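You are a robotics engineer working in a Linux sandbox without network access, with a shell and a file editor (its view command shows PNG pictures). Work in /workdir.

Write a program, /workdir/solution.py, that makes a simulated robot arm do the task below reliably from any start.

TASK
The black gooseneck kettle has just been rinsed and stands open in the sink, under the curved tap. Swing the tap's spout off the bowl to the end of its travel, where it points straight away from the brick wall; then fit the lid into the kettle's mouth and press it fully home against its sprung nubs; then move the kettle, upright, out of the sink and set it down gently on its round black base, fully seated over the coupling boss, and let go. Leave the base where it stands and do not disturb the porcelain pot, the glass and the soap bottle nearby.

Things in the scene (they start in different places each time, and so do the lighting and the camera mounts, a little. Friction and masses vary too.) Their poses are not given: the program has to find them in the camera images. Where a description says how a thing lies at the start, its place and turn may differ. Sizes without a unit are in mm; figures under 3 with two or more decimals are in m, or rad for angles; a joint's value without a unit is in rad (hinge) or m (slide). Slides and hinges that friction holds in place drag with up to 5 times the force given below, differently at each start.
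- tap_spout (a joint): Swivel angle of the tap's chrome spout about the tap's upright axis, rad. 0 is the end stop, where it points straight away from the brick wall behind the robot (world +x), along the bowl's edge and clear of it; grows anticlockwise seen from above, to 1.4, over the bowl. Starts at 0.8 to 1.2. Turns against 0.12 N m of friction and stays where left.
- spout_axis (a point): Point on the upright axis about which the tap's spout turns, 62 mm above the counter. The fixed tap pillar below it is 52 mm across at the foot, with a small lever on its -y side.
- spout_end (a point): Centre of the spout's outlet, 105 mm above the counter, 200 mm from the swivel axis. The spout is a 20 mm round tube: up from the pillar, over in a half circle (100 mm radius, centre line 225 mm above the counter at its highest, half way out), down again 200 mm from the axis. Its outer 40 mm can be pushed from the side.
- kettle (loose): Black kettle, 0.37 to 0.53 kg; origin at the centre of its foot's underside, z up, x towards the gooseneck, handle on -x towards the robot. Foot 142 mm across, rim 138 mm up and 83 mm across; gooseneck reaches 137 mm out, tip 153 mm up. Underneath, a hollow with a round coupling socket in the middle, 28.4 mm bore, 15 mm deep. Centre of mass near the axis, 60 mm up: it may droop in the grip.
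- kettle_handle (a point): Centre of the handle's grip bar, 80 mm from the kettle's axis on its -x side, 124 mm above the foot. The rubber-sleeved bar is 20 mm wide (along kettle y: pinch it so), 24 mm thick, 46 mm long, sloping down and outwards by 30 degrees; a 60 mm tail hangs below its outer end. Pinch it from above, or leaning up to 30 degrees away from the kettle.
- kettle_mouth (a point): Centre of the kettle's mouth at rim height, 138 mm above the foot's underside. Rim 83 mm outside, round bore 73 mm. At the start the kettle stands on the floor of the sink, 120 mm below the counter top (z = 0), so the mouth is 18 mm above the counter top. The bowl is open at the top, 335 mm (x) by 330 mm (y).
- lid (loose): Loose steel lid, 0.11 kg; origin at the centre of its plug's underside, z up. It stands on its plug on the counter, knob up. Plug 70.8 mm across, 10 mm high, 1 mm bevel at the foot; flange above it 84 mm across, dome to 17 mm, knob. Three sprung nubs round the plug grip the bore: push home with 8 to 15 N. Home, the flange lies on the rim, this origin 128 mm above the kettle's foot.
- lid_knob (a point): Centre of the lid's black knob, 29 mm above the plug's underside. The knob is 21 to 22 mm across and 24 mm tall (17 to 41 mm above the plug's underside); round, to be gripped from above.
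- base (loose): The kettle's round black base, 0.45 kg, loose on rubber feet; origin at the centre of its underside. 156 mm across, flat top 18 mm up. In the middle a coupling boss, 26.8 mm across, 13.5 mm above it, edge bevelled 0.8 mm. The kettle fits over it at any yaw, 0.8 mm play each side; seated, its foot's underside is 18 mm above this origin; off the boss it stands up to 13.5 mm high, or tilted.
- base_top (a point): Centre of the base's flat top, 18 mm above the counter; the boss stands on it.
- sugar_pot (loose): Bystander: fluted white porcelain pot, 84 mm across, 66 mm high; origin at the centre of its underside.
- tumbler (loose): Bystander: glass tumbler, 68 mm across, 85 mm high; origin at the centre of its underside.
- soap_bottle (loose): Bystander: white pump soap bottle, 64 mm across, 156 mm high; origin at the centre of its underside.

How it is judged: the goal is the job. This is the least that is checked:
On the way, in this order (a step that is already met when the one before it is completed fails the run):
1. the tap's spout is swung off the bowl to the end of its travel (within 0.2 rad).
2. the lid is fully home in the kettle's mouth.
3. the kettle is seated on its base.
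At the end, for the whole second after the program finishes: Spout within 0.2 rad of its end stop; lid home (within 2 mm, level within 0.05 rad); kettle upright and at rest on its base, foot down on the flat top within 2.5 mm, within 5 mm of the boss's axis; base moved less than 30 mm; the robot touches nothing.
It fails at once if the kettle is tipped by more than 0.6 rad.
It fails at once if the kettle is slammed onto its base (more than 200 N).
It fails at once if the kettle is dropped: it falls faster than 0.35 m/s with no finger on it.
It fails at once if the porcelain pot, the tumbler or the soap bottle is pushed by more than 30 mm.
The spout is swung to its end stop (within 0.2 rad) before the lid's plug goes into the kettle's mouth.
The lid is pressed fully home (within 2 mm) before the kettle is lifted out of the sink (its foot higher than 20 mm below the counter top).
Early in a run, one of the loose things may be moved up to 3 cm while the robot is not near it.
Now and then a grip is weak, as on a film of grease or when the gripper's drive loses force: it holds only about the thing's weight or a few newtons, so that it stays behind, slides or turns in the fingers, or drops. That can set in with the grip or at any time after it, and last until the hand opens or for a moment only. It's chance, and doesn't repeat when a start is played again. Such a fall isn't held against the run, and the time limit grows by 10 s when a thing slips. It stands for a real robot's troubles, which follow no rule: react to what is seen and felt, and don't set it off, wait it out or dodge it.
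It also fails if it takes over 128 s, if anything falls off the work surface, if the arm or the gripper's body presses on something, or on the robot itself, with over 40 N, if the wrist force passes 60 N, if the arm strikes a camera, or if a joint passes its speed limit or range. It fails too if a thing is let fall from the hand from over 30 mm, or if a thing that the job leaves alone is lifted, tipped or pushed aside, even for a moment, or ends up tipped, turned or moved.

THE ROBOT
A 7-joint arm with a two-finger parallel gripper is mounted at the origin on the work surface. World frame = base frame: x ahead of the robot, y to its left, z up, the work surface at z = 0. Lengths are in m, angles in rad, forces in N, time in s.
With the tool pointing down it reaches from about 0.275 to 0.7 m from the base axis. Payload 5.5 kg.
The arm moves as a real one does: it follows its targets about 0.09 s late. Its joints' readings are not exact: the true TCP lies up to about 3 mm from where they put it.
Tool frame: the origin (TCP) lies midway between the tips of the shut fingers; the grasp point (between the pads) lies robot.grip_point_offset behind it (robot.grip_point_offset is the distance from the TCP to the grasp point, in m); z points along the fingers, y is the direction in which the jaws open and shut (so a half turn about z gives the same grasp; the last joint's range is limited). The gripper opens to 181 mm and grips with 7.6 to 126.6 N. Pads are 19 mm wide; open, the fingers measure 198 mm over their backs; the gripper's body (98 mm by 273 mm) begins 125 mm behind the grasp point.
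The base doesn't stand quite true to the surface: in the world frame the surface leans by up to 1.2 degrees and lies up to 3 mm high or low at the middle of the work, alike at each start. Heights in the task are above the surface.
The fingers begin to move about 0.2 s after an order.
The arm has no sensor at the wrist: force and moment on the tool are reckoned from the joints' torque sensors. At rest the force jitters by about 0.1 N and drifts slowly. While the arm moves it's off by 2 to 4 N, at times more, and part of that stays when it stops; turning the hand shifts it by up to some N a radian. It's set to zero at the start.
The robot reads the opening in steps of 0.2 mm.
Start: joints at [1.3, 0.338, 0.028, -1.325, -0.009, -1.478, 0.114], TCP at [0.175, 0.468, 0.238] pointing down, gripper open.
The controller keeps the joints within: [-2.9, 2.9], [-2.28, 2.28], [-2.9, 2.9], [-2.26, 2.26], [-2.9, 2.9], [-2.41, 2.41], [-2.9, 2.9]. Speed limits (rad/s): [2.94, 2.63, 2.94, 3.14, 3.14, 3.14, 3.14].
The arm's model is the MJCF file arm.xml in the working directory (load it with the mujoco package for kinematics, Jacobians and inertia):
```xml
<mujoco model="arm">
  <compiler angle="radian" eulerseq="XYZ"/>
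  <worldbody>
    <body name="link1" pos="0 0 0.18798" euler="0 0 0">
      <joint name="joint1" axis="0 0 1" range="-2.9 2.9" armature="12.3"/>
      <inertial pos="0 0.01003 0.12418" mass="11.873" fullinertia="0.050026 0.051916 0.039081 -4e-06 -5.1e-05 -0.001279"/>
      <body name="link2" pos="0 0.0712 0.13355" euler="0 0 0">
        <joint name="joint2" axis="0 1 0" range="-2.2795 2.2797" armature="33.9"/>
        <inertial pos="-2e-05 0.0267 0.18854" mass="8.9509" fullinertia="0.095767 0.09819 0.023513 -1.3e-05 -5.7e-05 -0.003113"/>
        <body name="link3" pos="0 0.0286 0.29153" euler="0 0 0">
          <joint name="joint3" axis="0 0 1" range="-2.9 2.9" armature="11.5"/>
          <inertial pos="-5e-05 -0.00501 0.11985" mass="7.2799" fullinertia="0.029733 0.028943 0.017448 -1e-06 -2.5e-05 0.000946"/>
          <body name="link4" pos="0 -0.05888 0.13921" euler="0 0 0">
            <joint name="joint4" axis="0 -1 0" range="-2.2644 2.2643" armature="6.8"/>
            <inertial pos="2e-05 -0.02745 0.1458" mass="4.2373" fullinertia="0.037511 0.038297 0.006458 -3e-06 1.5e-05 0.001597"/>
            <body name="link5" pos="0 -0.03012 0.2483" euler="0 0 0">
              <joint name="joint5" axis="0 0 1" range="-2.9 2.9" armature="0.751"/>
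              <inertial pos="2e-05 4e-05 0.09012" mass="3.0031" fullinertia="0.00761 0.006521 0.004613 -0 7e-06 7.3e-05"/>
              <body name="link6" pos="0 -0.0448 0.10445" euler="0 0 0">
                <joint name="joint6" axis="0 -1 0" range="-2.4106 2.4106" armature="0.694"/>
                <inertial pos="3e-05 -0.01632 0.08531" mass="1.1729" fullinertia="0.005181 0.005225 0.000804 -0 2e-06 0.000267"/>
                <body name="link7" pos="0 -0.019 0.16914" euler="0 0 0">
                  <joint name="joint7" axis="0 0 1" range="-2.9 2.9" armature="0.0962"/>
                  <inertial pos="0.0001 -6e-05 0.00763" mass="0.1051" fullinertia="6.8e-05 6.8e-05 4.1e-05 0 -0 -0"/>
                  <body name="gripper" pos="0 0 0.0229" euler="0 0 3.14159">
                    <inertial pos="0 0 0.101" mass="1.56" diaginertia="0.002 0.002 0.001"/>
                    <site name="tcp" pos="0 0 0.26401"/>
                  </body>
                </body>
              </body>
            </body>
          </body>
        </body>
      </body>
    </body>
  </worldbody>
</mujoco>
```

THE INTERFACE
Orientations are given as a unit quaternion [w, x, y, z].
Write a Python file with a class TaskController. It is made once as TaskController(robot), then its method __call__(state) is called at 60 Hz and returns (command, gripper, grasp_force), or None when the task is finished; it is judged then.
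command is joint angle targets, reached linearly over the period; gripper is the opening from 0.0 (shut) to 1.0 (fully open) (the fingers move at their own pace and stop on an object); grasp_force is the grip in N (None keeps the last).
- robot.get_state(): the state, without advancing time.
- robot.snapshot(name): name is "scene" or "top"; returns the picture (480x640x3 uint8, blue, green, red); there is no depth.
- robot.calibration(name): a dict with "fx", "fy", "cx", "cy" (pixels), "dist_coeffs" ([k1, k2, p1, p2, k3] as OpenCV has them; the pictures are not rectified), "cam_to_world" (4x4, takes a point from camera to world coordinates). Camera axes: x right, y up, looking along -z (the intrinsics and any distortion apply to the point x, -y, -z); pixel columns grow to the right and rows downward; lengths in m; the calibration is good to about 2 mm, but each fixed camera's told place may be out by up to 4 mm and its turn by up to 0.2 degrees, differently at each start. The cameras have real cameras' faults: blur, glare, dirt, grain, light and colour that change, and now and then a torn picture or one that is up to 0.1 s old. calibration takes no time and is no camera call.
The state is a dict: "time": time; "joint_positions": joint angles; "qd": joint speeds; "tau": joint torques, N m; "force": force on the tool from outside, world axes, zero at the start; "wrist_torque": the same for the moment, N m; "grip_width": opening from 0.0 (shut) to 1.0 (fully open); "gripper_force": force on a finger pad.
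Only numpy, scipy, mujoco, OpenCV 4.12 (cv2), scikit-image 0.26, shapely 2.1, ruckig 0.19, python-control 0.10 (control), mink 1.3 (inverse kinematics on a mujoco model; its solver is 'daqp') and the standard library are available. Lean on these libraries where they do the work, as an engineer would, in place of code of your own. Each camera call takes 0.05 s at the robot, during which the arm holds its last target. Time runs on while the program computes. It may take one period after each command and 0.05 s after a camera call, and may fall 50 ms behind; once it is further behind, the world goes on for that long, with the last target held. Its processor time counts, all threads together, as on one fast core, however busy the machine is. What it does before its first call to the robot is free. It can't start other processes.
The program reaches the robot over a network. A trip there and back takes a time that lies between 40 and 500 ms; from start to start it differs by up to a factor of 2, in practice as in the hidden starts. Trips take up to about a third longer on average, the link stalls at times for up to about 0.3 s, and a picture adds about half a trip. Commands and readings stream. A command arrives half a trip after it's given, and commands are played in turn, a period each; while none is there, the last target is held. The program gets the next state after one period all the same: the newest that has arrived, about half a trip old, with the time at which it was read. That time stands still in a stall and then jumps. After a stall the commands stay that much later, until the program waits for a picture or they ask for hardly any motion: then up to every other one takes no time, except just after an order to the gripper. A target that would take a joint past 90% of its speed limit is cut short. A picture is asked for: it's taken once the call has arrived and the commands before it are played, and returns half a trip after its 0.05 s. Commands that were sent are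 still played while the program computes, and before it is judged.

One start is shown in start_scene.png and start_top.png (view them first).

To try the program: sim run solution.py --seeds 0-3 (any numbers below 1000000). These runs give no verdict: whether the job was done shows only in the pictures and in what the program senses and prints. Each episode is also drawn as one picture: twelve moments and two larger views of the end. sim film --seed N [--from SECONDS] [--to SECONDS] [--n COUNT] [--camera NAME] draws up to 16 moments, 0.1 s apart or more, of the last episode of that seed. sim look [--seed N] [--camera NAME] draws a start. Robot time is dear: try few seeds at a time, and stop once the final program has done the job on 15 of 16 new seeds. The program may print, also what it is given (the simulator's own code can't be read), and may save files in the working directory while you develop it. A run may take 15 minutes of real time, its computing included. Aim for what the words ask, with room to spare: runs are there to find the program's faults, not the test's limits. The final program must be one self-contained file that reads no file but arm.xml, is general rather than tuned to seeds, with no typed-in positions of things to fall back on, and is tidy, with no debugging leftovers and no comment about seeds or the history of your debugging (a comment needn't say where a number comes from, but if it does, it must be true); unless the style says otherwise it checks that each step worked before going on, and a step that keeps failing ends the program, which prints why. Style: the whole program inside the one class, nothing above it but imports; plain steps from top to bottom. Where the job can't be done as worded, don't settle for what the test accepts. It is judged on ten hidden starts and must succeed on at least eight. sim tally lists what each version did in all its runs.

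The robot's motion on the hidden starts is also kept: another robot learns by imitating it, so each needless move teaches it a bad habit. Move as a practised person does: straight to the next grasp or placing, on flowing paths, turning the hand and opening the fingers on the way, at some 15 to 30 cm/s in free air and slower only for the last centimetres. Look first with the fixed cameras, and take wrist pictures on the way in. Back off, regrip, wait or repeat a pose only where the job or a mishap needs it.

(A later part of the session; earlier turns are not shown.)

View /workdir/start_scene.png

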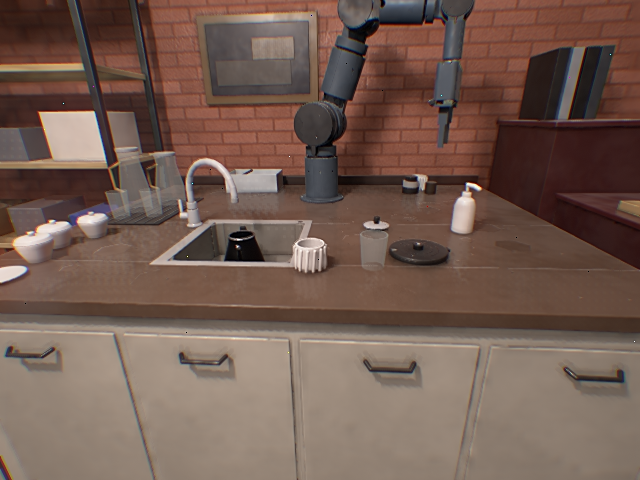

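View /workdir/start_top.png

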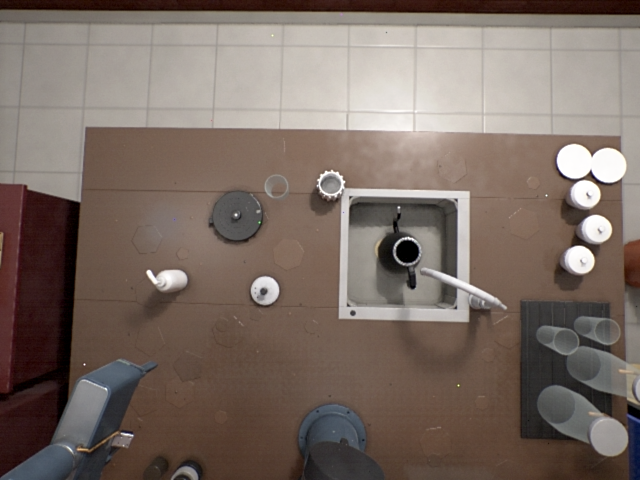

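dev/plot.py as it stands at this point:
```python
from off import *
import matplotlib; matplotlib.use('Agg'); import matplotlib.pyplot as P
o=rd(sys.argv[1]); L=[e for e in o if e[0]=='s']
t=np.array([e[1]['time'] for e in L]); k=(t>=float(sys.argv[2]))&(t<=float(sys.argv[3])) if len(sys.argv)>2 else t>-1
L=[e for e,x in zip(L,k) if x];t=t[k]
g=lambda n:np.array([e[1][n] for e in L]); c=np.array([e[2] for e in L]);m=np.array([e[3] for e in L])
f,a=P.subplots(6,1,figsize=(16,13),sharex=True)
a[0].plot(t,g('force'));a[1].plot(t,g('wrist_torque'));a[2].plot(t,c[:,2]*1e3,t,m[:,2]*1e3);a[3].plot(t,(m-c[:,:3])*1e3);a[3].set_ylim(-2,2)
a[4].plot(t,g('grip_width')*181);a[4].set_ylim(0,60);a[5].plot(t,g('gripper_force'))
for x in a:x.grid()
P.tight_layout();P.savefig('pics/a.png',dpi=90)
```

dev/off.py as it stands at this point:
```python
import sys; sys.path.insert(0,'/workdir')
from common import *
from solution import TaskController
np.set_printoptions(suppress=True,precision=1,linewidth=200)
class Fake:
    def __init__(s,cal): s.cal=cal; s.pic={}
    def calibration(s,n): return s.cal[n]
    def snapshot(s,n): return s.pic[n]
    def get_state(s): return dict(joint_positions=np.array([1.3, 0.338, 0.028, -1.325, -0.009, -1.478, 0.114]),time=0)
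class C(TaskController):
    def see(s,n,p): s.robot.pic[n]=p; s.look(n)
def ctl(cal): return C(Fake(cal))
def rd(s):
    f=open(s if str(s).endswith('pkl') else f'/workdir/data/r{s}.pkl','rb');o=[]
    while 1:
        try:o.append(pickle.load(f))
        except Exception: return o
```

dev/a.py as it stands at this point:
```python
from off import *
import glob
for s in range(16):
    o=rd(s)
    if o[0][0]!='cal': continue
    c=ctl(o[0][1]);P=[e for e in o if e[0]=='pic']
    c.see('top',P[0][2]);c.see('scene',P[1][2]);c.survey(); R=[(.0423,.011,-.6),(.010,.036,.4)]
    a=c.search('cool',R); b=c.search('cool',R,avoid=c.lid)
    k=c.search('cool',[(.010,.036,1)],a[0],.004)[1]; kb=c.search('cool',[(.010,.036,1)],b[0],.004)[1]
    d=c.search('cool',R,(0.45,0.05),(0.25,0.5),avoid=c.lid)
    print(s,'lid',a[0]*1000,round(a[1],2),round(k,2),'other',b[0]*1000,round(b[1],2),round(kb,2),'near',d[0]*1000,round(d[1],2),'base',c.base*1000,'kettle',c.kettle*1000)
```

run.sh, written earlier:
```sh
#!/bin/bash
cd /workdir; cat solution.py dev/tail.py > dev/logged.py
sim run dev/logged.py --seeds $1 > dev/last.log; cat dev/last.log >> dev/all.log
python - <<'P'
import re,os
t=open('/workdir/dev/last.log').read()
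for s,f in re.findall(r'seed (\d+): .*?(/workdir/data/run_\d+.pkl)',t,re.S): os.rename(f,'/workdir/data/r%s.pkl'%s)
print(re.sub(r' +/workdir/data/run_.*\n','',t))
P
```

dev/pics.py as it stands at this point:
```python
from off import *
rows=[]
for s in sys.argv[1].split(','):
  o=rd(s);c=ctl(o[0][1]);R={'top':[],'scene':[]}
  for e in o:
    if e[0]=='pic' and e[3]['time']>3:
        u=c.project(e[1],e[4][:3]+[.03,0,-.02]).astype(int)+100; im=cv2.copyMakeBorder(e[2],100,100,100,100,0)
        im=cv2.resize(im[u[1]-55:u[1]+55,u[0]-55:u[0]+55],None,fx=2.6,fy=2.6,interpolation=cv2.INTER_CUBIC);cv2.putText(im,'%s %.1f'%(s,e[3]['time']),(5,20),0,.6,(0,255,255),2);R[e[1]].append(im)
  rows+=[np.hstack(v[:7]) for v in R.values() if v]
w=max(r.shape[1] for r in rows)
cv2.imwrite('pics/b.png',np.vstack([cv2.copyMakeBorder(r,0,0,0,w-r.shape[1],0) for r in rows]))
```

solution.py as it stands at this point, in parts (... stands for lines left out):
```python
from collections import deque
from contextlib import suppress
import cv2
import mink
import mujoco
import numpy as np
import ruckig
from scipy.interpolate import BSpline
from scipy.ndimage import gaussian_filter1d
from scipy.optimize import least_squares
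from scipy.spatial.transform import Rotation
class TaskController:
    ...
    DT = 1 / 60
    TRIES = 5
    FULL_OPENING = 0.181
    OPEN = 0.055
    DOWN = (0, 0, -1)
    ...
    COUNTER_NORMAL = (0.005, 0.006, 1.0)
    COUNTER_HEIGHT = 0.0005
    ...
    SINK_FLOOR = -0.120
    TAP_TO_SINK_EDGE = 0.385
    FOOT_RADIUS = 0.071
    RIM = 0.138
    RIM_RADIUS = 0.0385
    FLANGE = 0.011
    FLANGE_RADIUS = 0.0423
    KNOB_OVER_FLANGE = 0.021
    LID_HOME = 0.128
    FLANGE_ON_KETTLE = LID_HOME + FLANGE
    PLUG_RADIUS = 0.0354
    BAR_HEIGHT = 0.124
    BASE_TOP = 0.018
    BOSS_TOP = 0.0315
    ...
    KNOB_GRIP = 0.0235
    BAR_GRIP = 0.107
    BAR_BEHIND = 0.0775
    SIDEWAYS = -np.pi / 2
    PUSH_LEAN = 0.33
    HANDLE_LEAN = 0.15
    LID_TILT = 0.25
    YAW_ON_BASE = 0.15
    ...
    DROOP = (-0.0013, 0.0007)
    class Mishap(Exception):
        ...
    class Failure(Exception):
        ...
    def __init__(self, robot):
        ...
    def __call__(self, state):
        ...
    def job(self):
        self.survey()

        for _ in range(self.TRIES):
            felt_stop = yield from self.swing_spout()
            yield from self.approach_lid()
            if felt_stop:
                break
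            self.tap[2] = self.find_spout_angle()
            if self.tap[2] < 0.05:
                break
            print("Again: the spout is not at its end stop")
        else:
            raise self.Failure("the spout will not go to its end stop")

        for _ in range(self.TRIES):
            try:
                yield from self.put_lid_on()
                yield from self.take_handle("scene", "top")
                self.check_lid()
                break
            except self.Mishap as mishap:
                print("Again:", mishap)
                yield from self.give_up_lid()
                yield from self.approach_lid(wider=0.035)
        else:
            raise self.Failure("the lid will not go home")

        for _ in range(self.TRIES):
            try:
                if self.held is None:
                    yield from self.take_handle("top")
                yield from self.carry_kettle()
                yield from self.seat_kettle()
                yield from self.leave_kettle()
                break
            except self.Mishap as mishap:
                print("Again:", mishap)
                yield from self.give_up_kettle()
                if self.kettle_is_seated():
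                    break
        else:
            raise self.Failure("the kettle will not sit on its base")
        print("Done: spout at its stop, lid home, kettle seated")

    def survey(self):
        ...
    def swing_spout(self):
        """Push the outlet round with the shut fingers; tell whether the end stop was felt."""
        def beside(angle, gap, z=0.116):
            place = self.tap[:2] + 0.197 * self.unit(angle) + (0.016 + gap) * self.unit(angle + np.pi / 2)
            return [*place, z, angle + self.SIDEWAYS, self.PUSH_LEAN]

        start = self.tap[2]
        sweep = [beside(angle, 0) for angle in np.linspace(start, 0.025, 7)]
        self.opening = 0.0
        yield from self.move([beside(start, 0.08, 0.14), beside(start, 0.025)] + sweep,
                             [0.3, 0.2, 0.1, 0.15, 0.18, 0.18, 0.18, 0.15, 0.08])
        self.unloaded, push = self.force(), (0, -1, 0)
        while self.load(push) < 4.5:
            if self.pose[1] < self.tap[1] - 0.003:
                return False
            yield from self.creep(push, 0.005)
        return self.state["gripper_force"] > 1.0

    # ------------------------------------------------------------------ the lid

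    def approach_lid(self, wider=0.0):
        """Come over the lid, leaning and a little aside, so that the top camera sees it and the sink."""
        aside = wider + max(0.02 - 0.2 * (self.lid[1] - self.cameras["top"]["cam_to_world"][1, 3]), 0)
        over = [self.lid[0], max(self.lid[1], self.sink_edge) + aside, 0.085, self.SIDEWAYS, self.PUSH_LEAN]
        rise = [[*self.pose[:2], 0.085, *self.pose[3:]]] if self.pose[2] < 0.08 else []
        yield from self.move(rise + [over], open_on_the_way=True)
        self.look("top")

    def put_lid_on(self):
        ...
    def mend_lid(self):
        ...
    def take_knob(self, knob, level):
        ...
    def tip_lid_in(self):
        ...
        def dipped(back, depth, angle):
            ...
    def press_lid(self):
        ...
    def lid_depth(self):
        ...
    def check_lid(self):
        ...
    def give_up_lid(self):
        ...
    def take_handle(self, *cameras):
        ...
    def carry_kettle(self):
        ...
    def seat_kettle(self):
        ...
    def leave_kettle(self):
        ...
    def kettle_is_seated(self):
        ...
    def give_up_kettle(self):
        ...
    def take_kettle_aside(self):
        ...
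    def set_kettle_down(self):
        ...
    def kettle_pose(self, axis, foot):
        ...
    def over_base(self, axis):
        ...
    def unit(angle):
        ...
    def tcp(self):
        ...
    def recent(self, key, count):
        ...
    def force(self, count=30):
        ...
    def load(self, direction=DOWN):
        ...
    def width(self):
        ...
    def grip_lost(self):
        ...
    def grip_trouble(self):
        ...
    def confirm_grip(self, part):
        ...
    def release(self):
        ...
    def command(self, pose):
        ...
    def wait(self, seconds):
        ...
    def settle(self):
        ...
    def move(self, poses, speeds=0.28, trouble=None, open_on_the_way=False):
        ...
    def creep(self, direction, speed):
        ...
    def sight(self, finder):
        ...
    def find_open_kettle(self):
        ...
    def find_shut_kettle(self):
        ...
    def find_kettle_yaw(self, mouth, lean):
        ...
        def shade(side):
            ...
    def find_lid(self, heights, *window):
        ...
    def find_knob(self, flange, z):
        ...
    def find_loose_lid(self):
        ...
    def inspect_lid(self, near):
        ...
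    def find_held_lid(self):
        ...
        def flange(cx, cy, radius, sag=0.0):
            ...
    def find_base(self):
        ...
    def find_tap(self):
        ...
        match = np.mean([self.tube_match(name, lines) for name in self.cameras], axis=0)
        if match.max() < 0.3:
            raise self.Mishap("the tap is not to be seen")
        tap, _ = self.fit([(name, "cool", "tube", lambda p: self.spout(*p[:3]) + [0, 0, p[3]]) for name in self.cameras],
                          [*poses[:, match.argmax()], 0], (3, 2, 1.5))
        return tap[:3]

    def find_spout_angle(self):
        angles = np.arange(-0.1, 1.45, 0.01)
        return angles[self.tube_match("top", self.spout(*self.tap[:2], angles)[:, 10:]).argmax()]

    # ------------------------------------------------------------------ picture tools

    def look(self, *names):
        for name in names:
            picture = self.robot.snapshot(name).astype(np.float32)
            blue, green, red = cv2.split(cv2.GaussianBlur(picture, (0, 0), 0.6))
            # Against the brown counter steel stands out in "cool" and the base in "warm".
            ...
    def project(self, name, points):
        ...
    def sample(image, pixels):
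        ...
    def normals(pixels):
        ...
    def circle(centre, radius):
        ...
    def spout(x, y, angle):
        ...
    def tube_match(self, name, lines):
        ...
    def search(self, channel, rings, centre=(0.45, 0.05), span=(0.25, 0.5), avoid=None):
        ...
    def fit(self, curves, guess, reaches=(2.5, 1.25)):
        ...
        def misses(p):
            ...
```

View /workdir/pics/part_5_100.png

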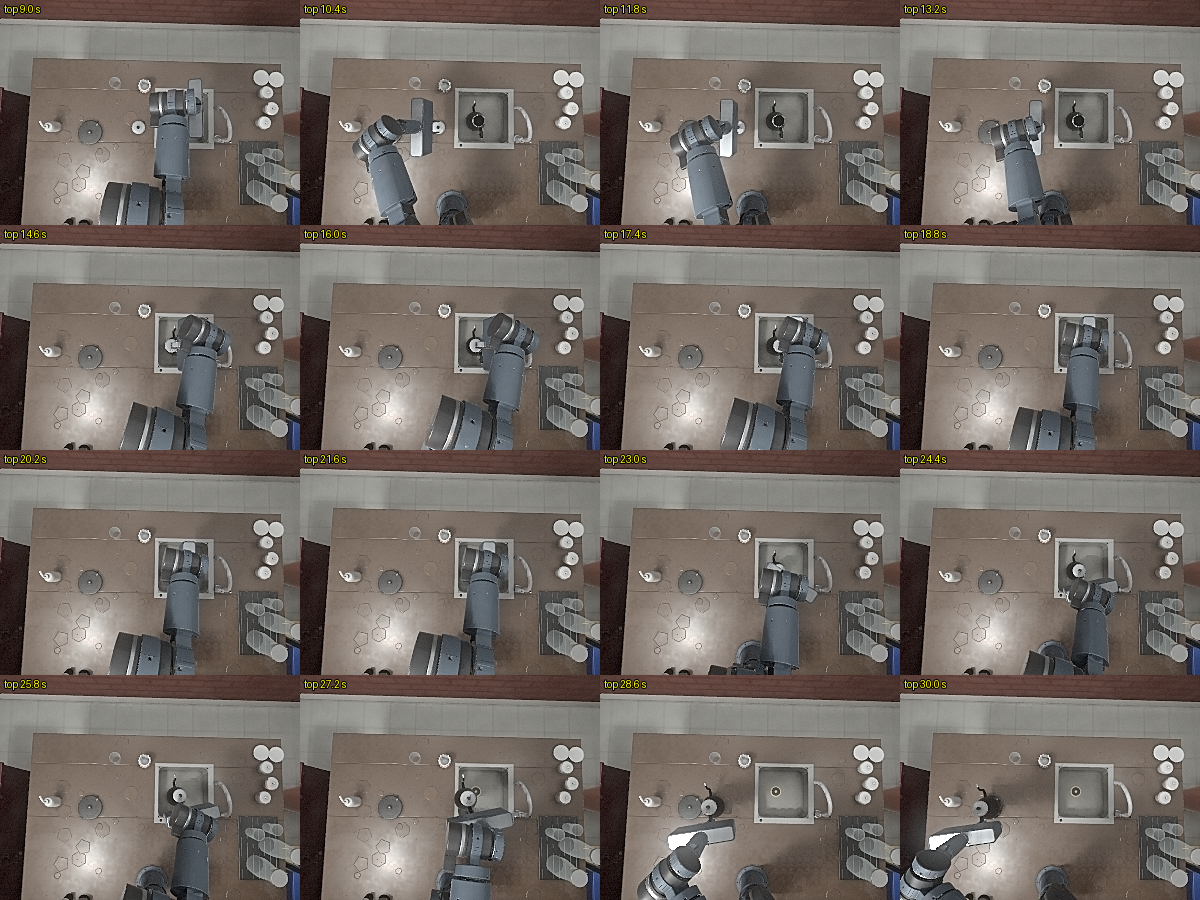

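```bash
cd /workdir && cat > dev/inj.py <<'E'

_Log = TaskController
class TaskController(_Log):
    def put_lid_on(self):
        raise self.Failure("test ends after the spout")
        yield
E
dev/run.sh 100 dev/inj.py; python dev/plot.py 100 4 10
```

View /workdir/pics/a.png

```text
seed 100: ran (12.17 s, 0.2 s of it while the program computed)
  peaks (forces smoothed over 0.04 s; joint_speed as a share of its limit): {'wrist_N': 28.42, 'joint_speed': 0.26}
  printed:
    0.8 survey find_open_kettle [ 540.6 -166.7  235. ] s0.53 q1.00
    0.8 survey <lambda> [493.5  92.7] 11. s0.86 q1.00
    0.8 survey find_base [455.9 398.6] s0.59 q0.68 s0.85 q1.00
    0.8 survey find_tap [ 431.8 -415.9  975.1] q0.56
    Stopped: test ends after the spout
seed 100 drawn, picture: /workdir/pics/film_56_100.png
1 run
```

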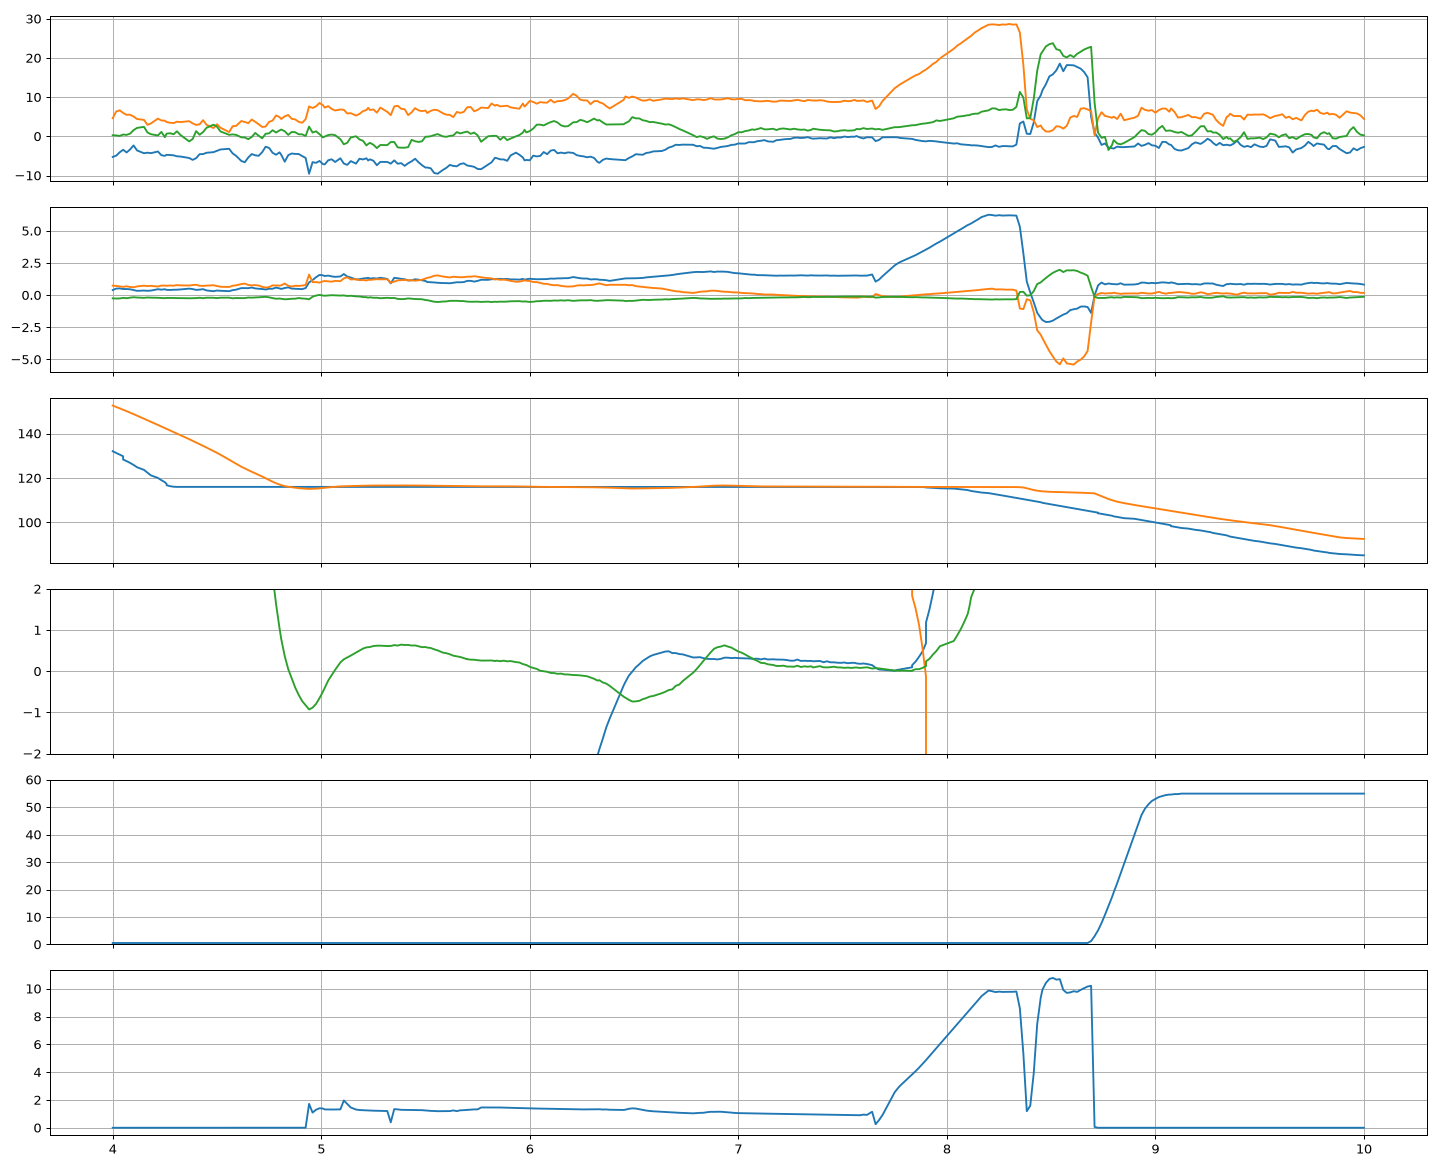

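```bash
cd /workdir && cat > dev/a.py <<'E'
from off import *
import matplotlib; matplotlib.use('Agg'); import matplotlib.pyplot as Pl
f,ax=Pl.subplots(3,6,figsize=(18,9)); ax=ax.ravel(); T=[]
for k,s in enumerate(list(range(16))+[100]):
    o=rd(s)
    if o[0][0]!='cal': continue
    c=ctl(o[0][1]);P=[e for e in o if e[0]=='pic']
    c.see('top',P[0][2]);c.see('scene',P[1][2]);c.survey()
    c.see('top',P[2][2]); A=np.arange(-0.1,1.45,0.01)
    m=c.tube_match('top',c.spout(*c.tap[:2],A)[:,10:]); ax[k].plot(A,m); ax[k].set_title(f'{s} {A[m.argmax()]:.2f}'); ax[k].set_ylim(0,1)
    u,v=c.project('top',[*(c.tap[:2]+[.1,0]),.15]).astype(int); T.append(cv2.resize(P[2][2][v-55:v+55,u-60:u+40],None,fx=3,fy=3))
    L=[e for e in o if e[0]=='s']; t=np.array([e[1]['time'] for e in L]); F=np.array([e[1]['force'] for e in L]); w=(t>5)&(t<P[2][3]['time'])
    print(s,'tap',c.tap*1000,'max Fz,Fx',F[w,2].max().round(1),F[w,0].max().round(1),F[w,1].max().round(1))
Pl.tight_layout();Pl.savefig('pics/a.png',dpi=80)
T.append(T[0]*0); cv2.imwrite('pics/b.png',np.vstack([np.hstack(T[i:i+6]) for i in (0,6,12)]))
E
python dev/a.py
```

View /workdir/pics/a.png

View /workdir/pics/b.png

```text
0 tap [ 421.3 -436.3 1074.1] max Fz,Fx 6.6 2.5 8.7
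1 tap [ 413.4 -393.8  845. ] max Fz,Fx 5.5 -4.7 28.7
2 tap [ 413.6 -430.6  844.7] max Fz,Fx 7.4 1.2 22.7
3 tap [ 413.5 -433.4  815.2] max Fz,Fx 6.1 2.7 18.9
4 tap [ 429.  -417.9  932.5] max Fz,Fx 18.6 18.0 30.9
5 tap [ 427.  -403.9 1149.3] max Fz,Fx 20.6 21.9 19.8
6 tap [ 418.5 -432.6  843.9] max Fz,Fx 12.6 3.6 13.5
7 tap [ 426.7 -395.7 1059. ] max Fz,Fx 15.5 7.6 20.8
8 tap [ 412.9 -395.1 1053.5] max Fz,Fx 28.2 24.7 38.5
9 tap [ 432.4 -430.6 1170.5] max Fz,Fx 24.5 7.8 16.7
10 tap [ 430.2 -436.5  936. ] max Fz,Fx 22.9 20.8 29.9
11 tap [ 402.  -428.3 1142.6] max Fz,Fx 3.2 6.3 32.7
12 tap [ 406.5 -399.   940.7] max Fz,Fx 14.1 8.6 28.3
13 tap [ 435.5 -395.1 1202.8] max Fz,Fx 12.0 16.4 26.4
14 tap [ 430.8 -429.5  855.5] max Fz,Fx 5.0 2.3 19.2
15 tap [ 431.2 -399.5  887.1] max Fz,Fx 23.6 13.4 19.9
100 tap [ 431.8 -415.9  975.1] max Fz,Fx 23.8 18.6 28.7
```

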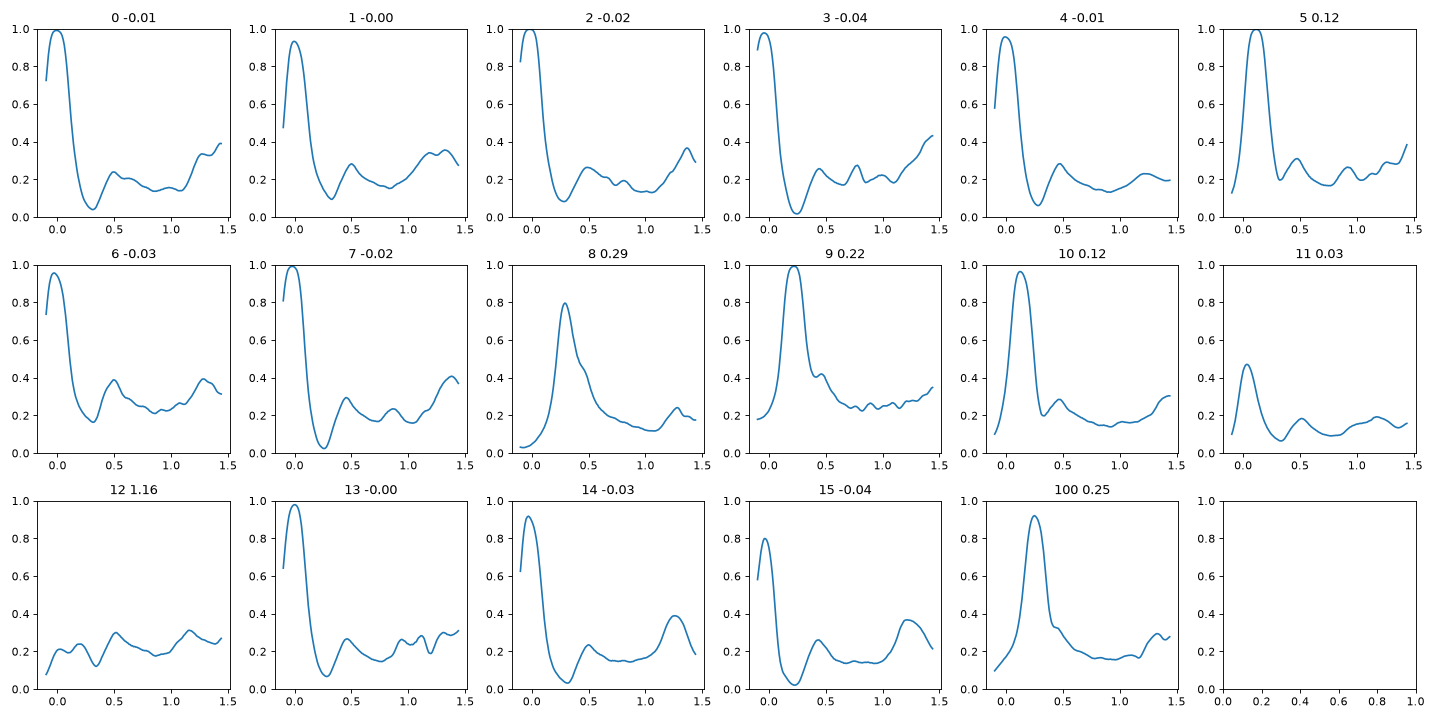

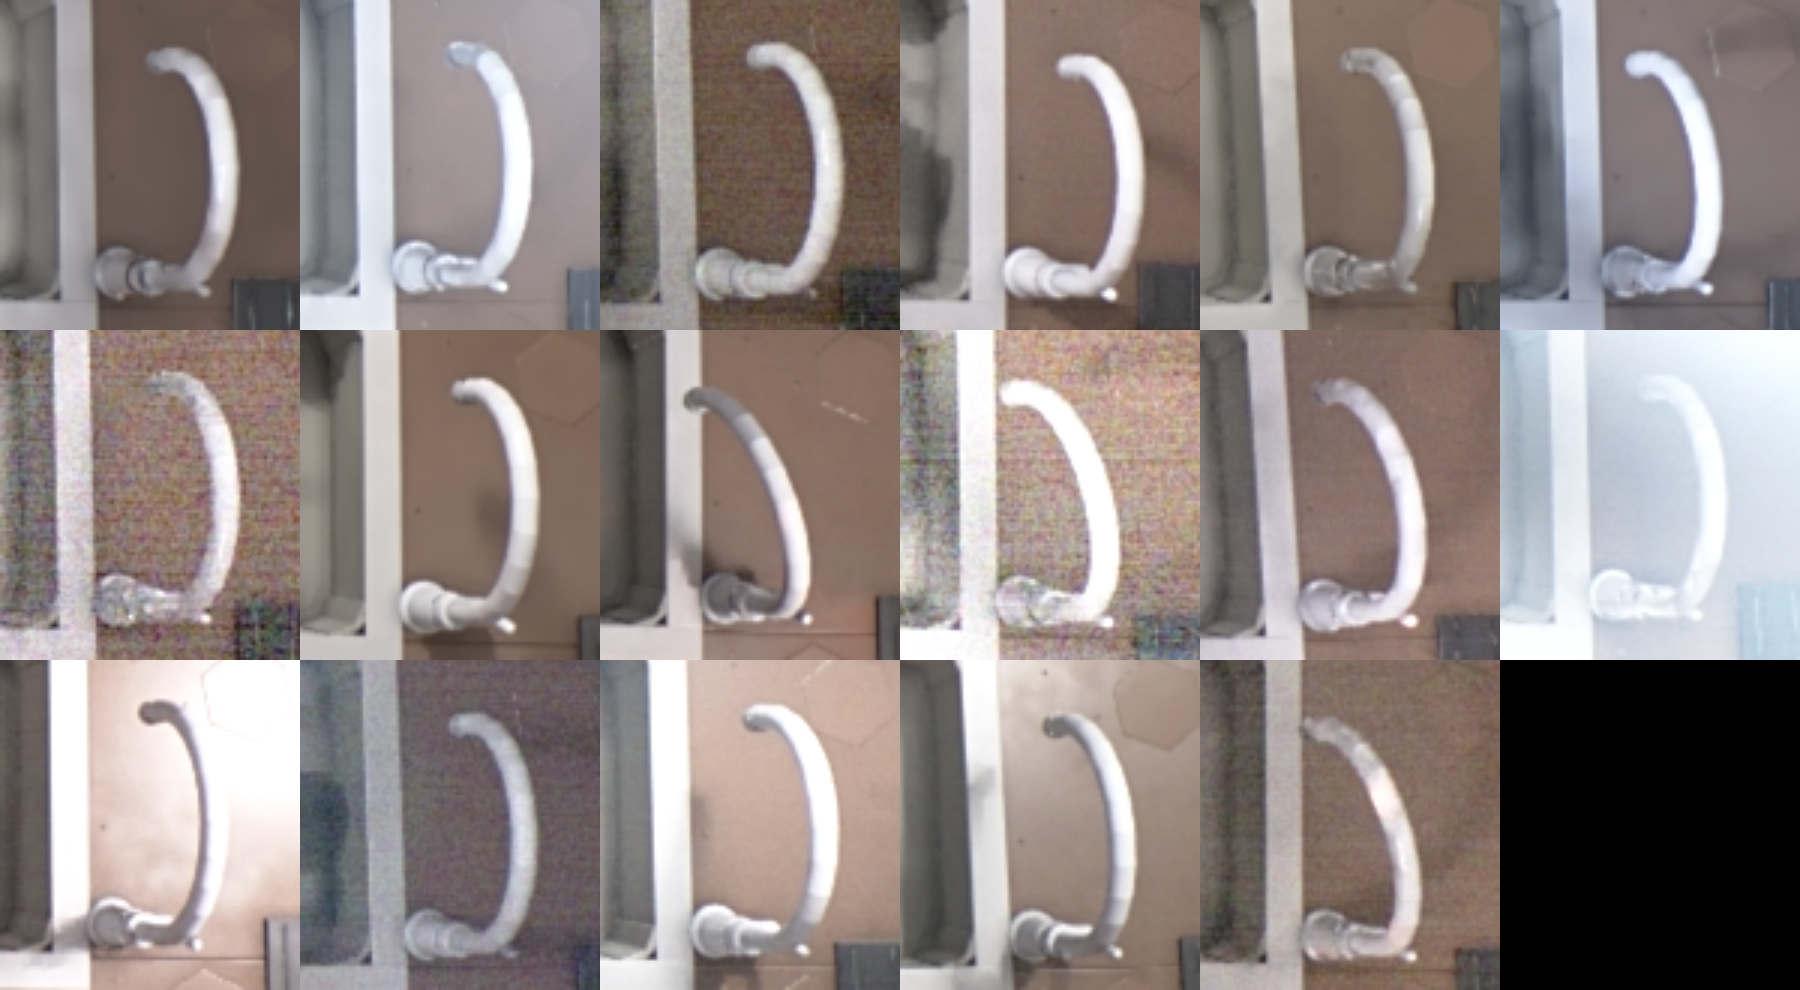

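```bash
cd /workdir && python - <<'E'
s=open('solution.py').read()
def rep(a,b):
    global s
    assert s.count(a)==1,a
    s=s.replace(a,b)
rep("""            yield from self.approach_lid()
            if felt_stop:
                break
            self.tap[2] = self.find_spout_angle()
            if self.tap[2] < 0.05:
                break
""","""            # Leave sideways and rising: fingertips that bear down on the outlet drag it back.
            yield from self.approach_lid(via=self.pose + [0, 0.1, 0.01, 0, 0])
            self.tap[2], clearly_seen = self.find_spout_angle()
            if self.tap[2] < 0.07 or (felt_stop and not clearly_seen):
                break
""")
rep("""                yield from self.approach_lid(wider=0.035)
""","""                yield from self.approach_lid(via=[*self.pose[:2], max(self.pose[2], 0.085), *self.pose[3:]], wider=0.035)
""")
rep('''        """Push the outlet round with the shut fingers; tell whether the end stop was felt."""
        def beside(angle, gap, z=0.116):''','''        """Push the tube round with the shut fingers, above the outlet's collar; tell whether the end stop was felt."""
        def beside(angle, gap, z=0.127):''')
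rep("beside(start, 0.08, 0.14)","beside(start, 0.08, 0.15)")
rep("def approach_lid(self, wider=0.0):","def approach_lid(self, via, wider=0.0):")
rep("""        rise = [[*self.pose[:2], 0.085, *self.pose[3:]]] if self.pose[2] < 0.08 else []
        yield from self.move(rise + [over], open_on_the_way=True)
""","""        yield from self.move([via, over], open_on_the_way=True)
""")
rep("""    def find_spout_angle(self):
        angles = np.arange(-0.1, 1.45, 0.01)
        return angles[self.tube_match("top", self.spout(*self.tap[:2], angles)[:, 10:]).argmax()]
""","""    def find_spout_angle(self):
        \"\"\"The spout's angle, and whether it is clearly seen, which in glare it is not.\"\"\"
        angles = np.arange(-0.1, 1.45, 0.01)
        match = self.tube_match("top", self.spout(*self.tap[:2], angles)[:, 10:])
        return angles[match.argmax()], match.max() > 0.6
""")
open('solution.py','w').write(s)
E
cat > dev/a.py <<'E'
from off import *
for s in map(int,sys.argv[1:]):
    o=rd(s)
    c=ctl(o[0][1]);P=[e for e in o if e[0]=='pic']
    c.see('top',P[0][2]);c.see('scene',P[1][2]);c.survey()
    r=[]
    for p in P[2:]:
        if p[1]=='top': c.see('top',p[2]); a,k=c.find_spout_angle(); r.append('%.2f%s'%(a,'' if k else '?'))
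    L=[e for e in o if e[0]=='s']; t=np.array([e[1]['time'] for e in L]); F=np.array([e[1]['force'] for e in L]); w=(t>5)&(t<P[2][3]['time'])
    print(s,r,'max F',F[w].max(0))
E
python dev/a.py $(seq 0 15)
cat > dev/inj.py <<'E'

_Log = TaskController
class TaskController(_Log):
    def put_lid_on(self):
        raise self.Failure("test ends after the spout")
        yield
E
dev/run.sh 8,9,100 dev/inj.py;  python dev/a.py 8 9 100; python dev/plot.py 8 4 10
```

View /workdir/pics/a.png

```text
0 ['-0.01', '-0.10?', '-0.01', '-0.00', '-0.00'] max F [2.5 8.7 6.6]
1 ['-0.00', '0.67?', '-0.02', '0.01', '-0.02', '-0.02', '0.01', '0.01'] max F [-4.7 28.7  5.5]
2 ['-0.02', '0.32?', '-0.02', '-0.02', '-0.02'] max F [ 1.2 22.7  7.4]
3 ['-0.04', '-0.04?', '-0.04', '-0.04', '-0.04'] max F [ 2.7 18.9  6.1]
4 ['-0.01', '-0.01', '-0.10?', '-0.01', '-0.01'] max F [18.  30.9 18.6]
5 ['0.12', '0.09?', '0.11', '0.12', '0.12'] max F [21.9 19.8 20.6]
6 ['-0.03', '-0.05?', '-0.04', '-0.03', '-0.03'] max F [ 3.6 13.5 12.6]
7 ['-0.02', '0.90?', '-0.02', '-0.02', '-0.02', '-0.02', '-0.02'] max F [ 7.6 20.8 15.5]
8 ['0.29', '0.22', '0.29', '0.29', '0.29'] max F [24.7 38.5 28.2]
9 ['0.22', '0.24?', '0.21', '0.22', '0.22'] max F [ 7.8 16.7 24.5]
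10 ['0.12', '0.22?', '0.12', '0.14', '0.13', '0.14', '0.12', '0.14', '0.14', '0.14'] max F [20.8 29.9 22.9]
11 ['0.03?', '1.02?', '0.04?', '1.24?', '1.24?'] max F [ 6.3 32.7  3.2]
12 ['1.16?', '0.22?', '1.28?', '1.15?', '1.15?'] max F [ 8.6 28.3 14.1]
13 ['-0.00', '-0.00?', '-0.00', '-0.00', '-0.00'] max F [16.4 26.4 12. ]
14 ['-0.03', '-0.03?', '-0.03', '-0.03', '-0.03'] max F [ 2.3 19.2  5. ]
15 ['-0.04', '-0.01?', '-0.04', '-0.04', '-0.04'] max F [13.4 19.9 23.6]
seed 8: ran (12.02 s, 0.23 s of it while the program computed)
  peaks (forces smoothed over 0.04 s; joint_speed as a share of its limit): {'wrist_N': 24.26, 'joint_speed': 0.27}
  printed:
    0.8 survey find_open_kettle [ 566.1 -150.7  -50. ] s0.62 q1.00
    0.8 survey <lambda> [495.9 130.8] 11. s0.93 q1.00
    0.8 survey find_base [396.2 387.5] s0.70 q0.58 s0.89 q1.00
    0.8 survey find_tap [ 412.9 -395.1 1053.5] q0.62
    Stopped: test ends after the spout
seed 9: ran (12.82 s, 0.23 s of it while the program computed)
  peaks (forces smoothed over 0.04 s; joint_speed as a share of its limit): {'wrist_N': 17.42, 'joint_speed': 0.3}
  printed:
    0.6 survey find_open_kettle [ 586.4 -200.1  290. ] s0.54 q0.95
    0.6 survey <lambda> [512.7 148.7] 11. s0.72 q1.00
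    0.6 survey find_base [429.9 289.5] s0.57 q0.67 s0.66 q0.93
    0.6 survey find_tap [ 432.4 -430.6 1170.5] q0.75
    Stopped: test ends after the spout
seed 100: ran (12.12 s, 0.2 s of it while the program computed)
  peaks (forces smoothed over 0.04 s; joint_speed as a share of its limit): {'wrist_N': 22.32, 'joint_speed': 0.26}
  printed:
    0.8 survey find_open_kettle [ 540.6 -166.7  235. ] s0.53 q1.00
    0.8 survey <lambda> [493.5  92.7] 11. s0.86 q1.00
    0.8 survey find_base [455.9 398.6] s0.59 q0.68 s0.85 q1.00
    0.8 survey find_tap [ 431.8 -415.9  975.1] q0.56
    Stopped: test ends after the spout
seed 8 drawn, picture: /workdir/pics/film_59_8.png
seed 9 drawn, picture: /workdir/pics/film_59_9.png
seed 100 drawn, picture: /workdir/pics/film_59_100.png
3 run

8 ['-0.05'] max F [ 7.8 34.9  5.7]
9 ['-0.00'] max F [-4.2 17.9  1.1]
100 ['-0.04'] max F [ 0.4 28.2  7.2]
```

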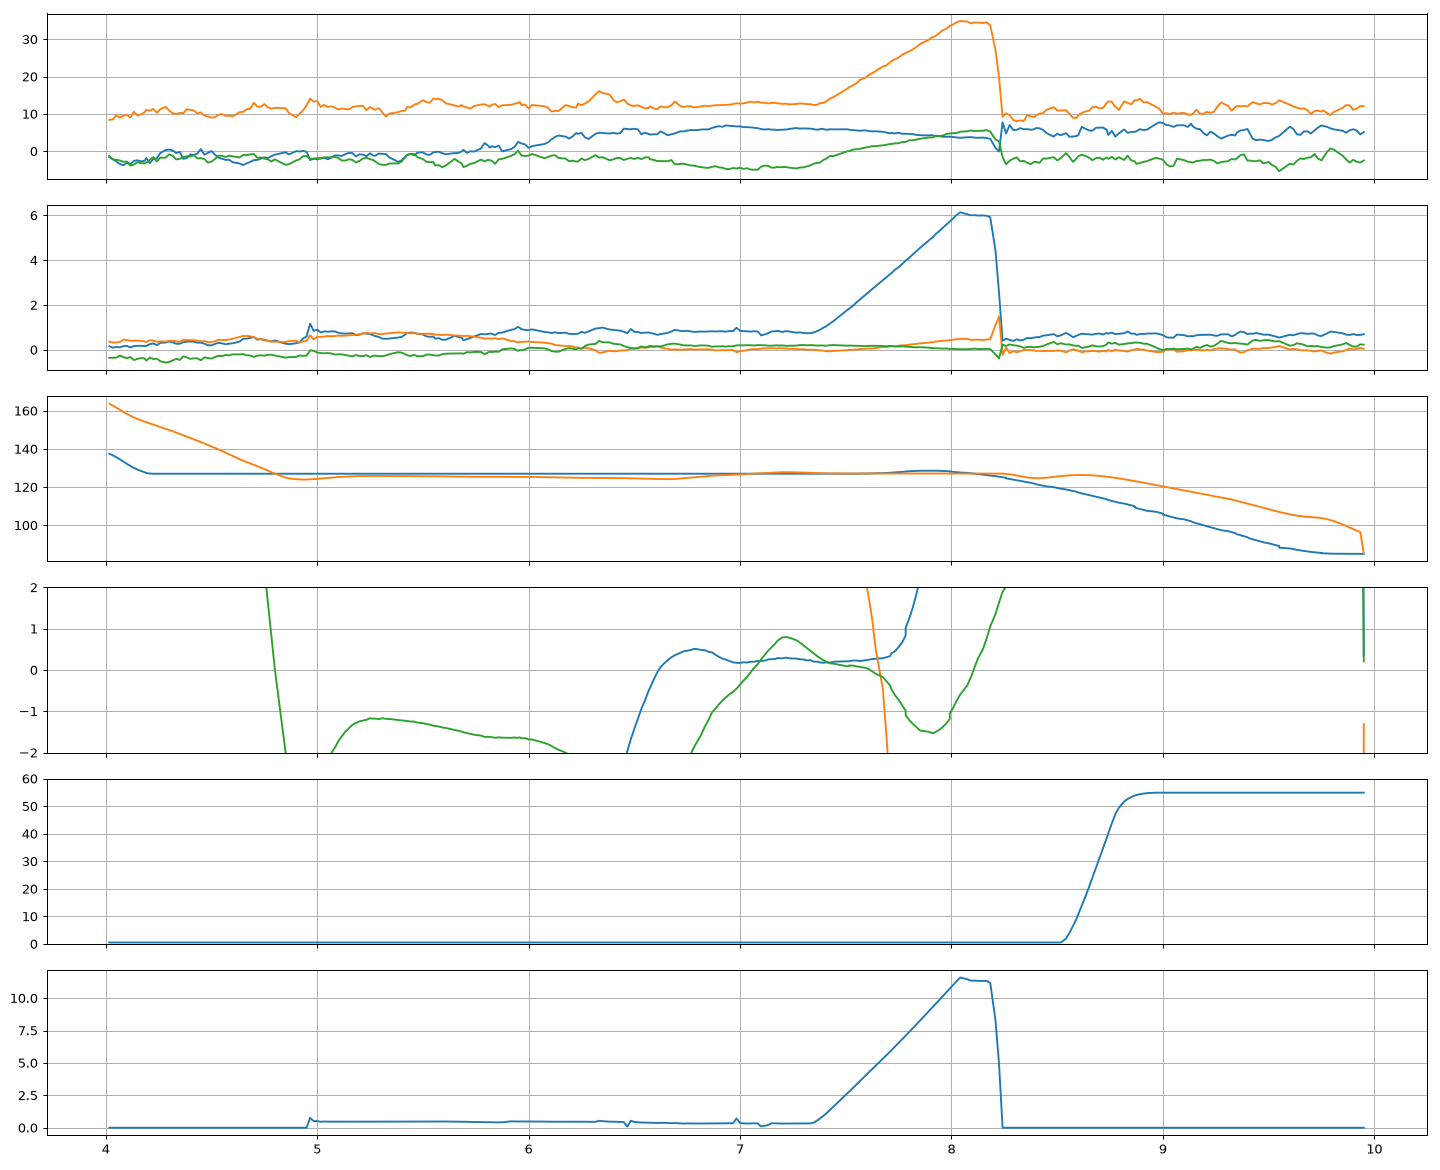

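```bash
cd /workdir && cat > dev/inj.py <<'E'

_Log = TaskController
class TaskController(_Log):
    cut=True
    def move(self,poses,speeds=0.28,*a,**k):
        if self.cut: poses,speeds=poses[:-1],speeds[:-1]
        yield from super().move(poses,speeds,*a,**k)
    def creep(self,d,s):
        if self.cut:
            self.cut=False; self.unloaded=self.unloaded+[0,-50,0]; yield
        else: yield from super().creep(d,s)
    def put_lid_on(self):
        self.note('spout',self.tap)
        raise self.Failure("test ends after the spout")
        yield
E
dev/run.sh 5 dev/inj.py
```

```text
seed 5: ran (18.07 s, 0.19 s of it while the program computed)
  peaks (forces smoothed over 0.04 s; joint_speed as a share of its limit): {'wrist_N': 15.69, 'joint_speed': 0.29}
  printed:
    1.1 survey find_open_kettle [ 553.4 -230.1  -70. ] s0.56 q0.83
    1.1 survey <lambda> [463.2 138.5] 11. s0.91 q1.00
    1.1 survey find_base [475.2 362.6] s0.57 q0.58 s0.77 q1.00
    1.1 survey find_tap [ 427.  -403.9 1149.3] q0.63
    Again: the spout is not at its end stop
    16.6 spout [ 427.  -403.9   20. ] q0.70(dz0.8)
    Stopped: test ends after the spout
seed 5 drawn, picture: /workdir/pics/film_60_5.png
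1 run
```

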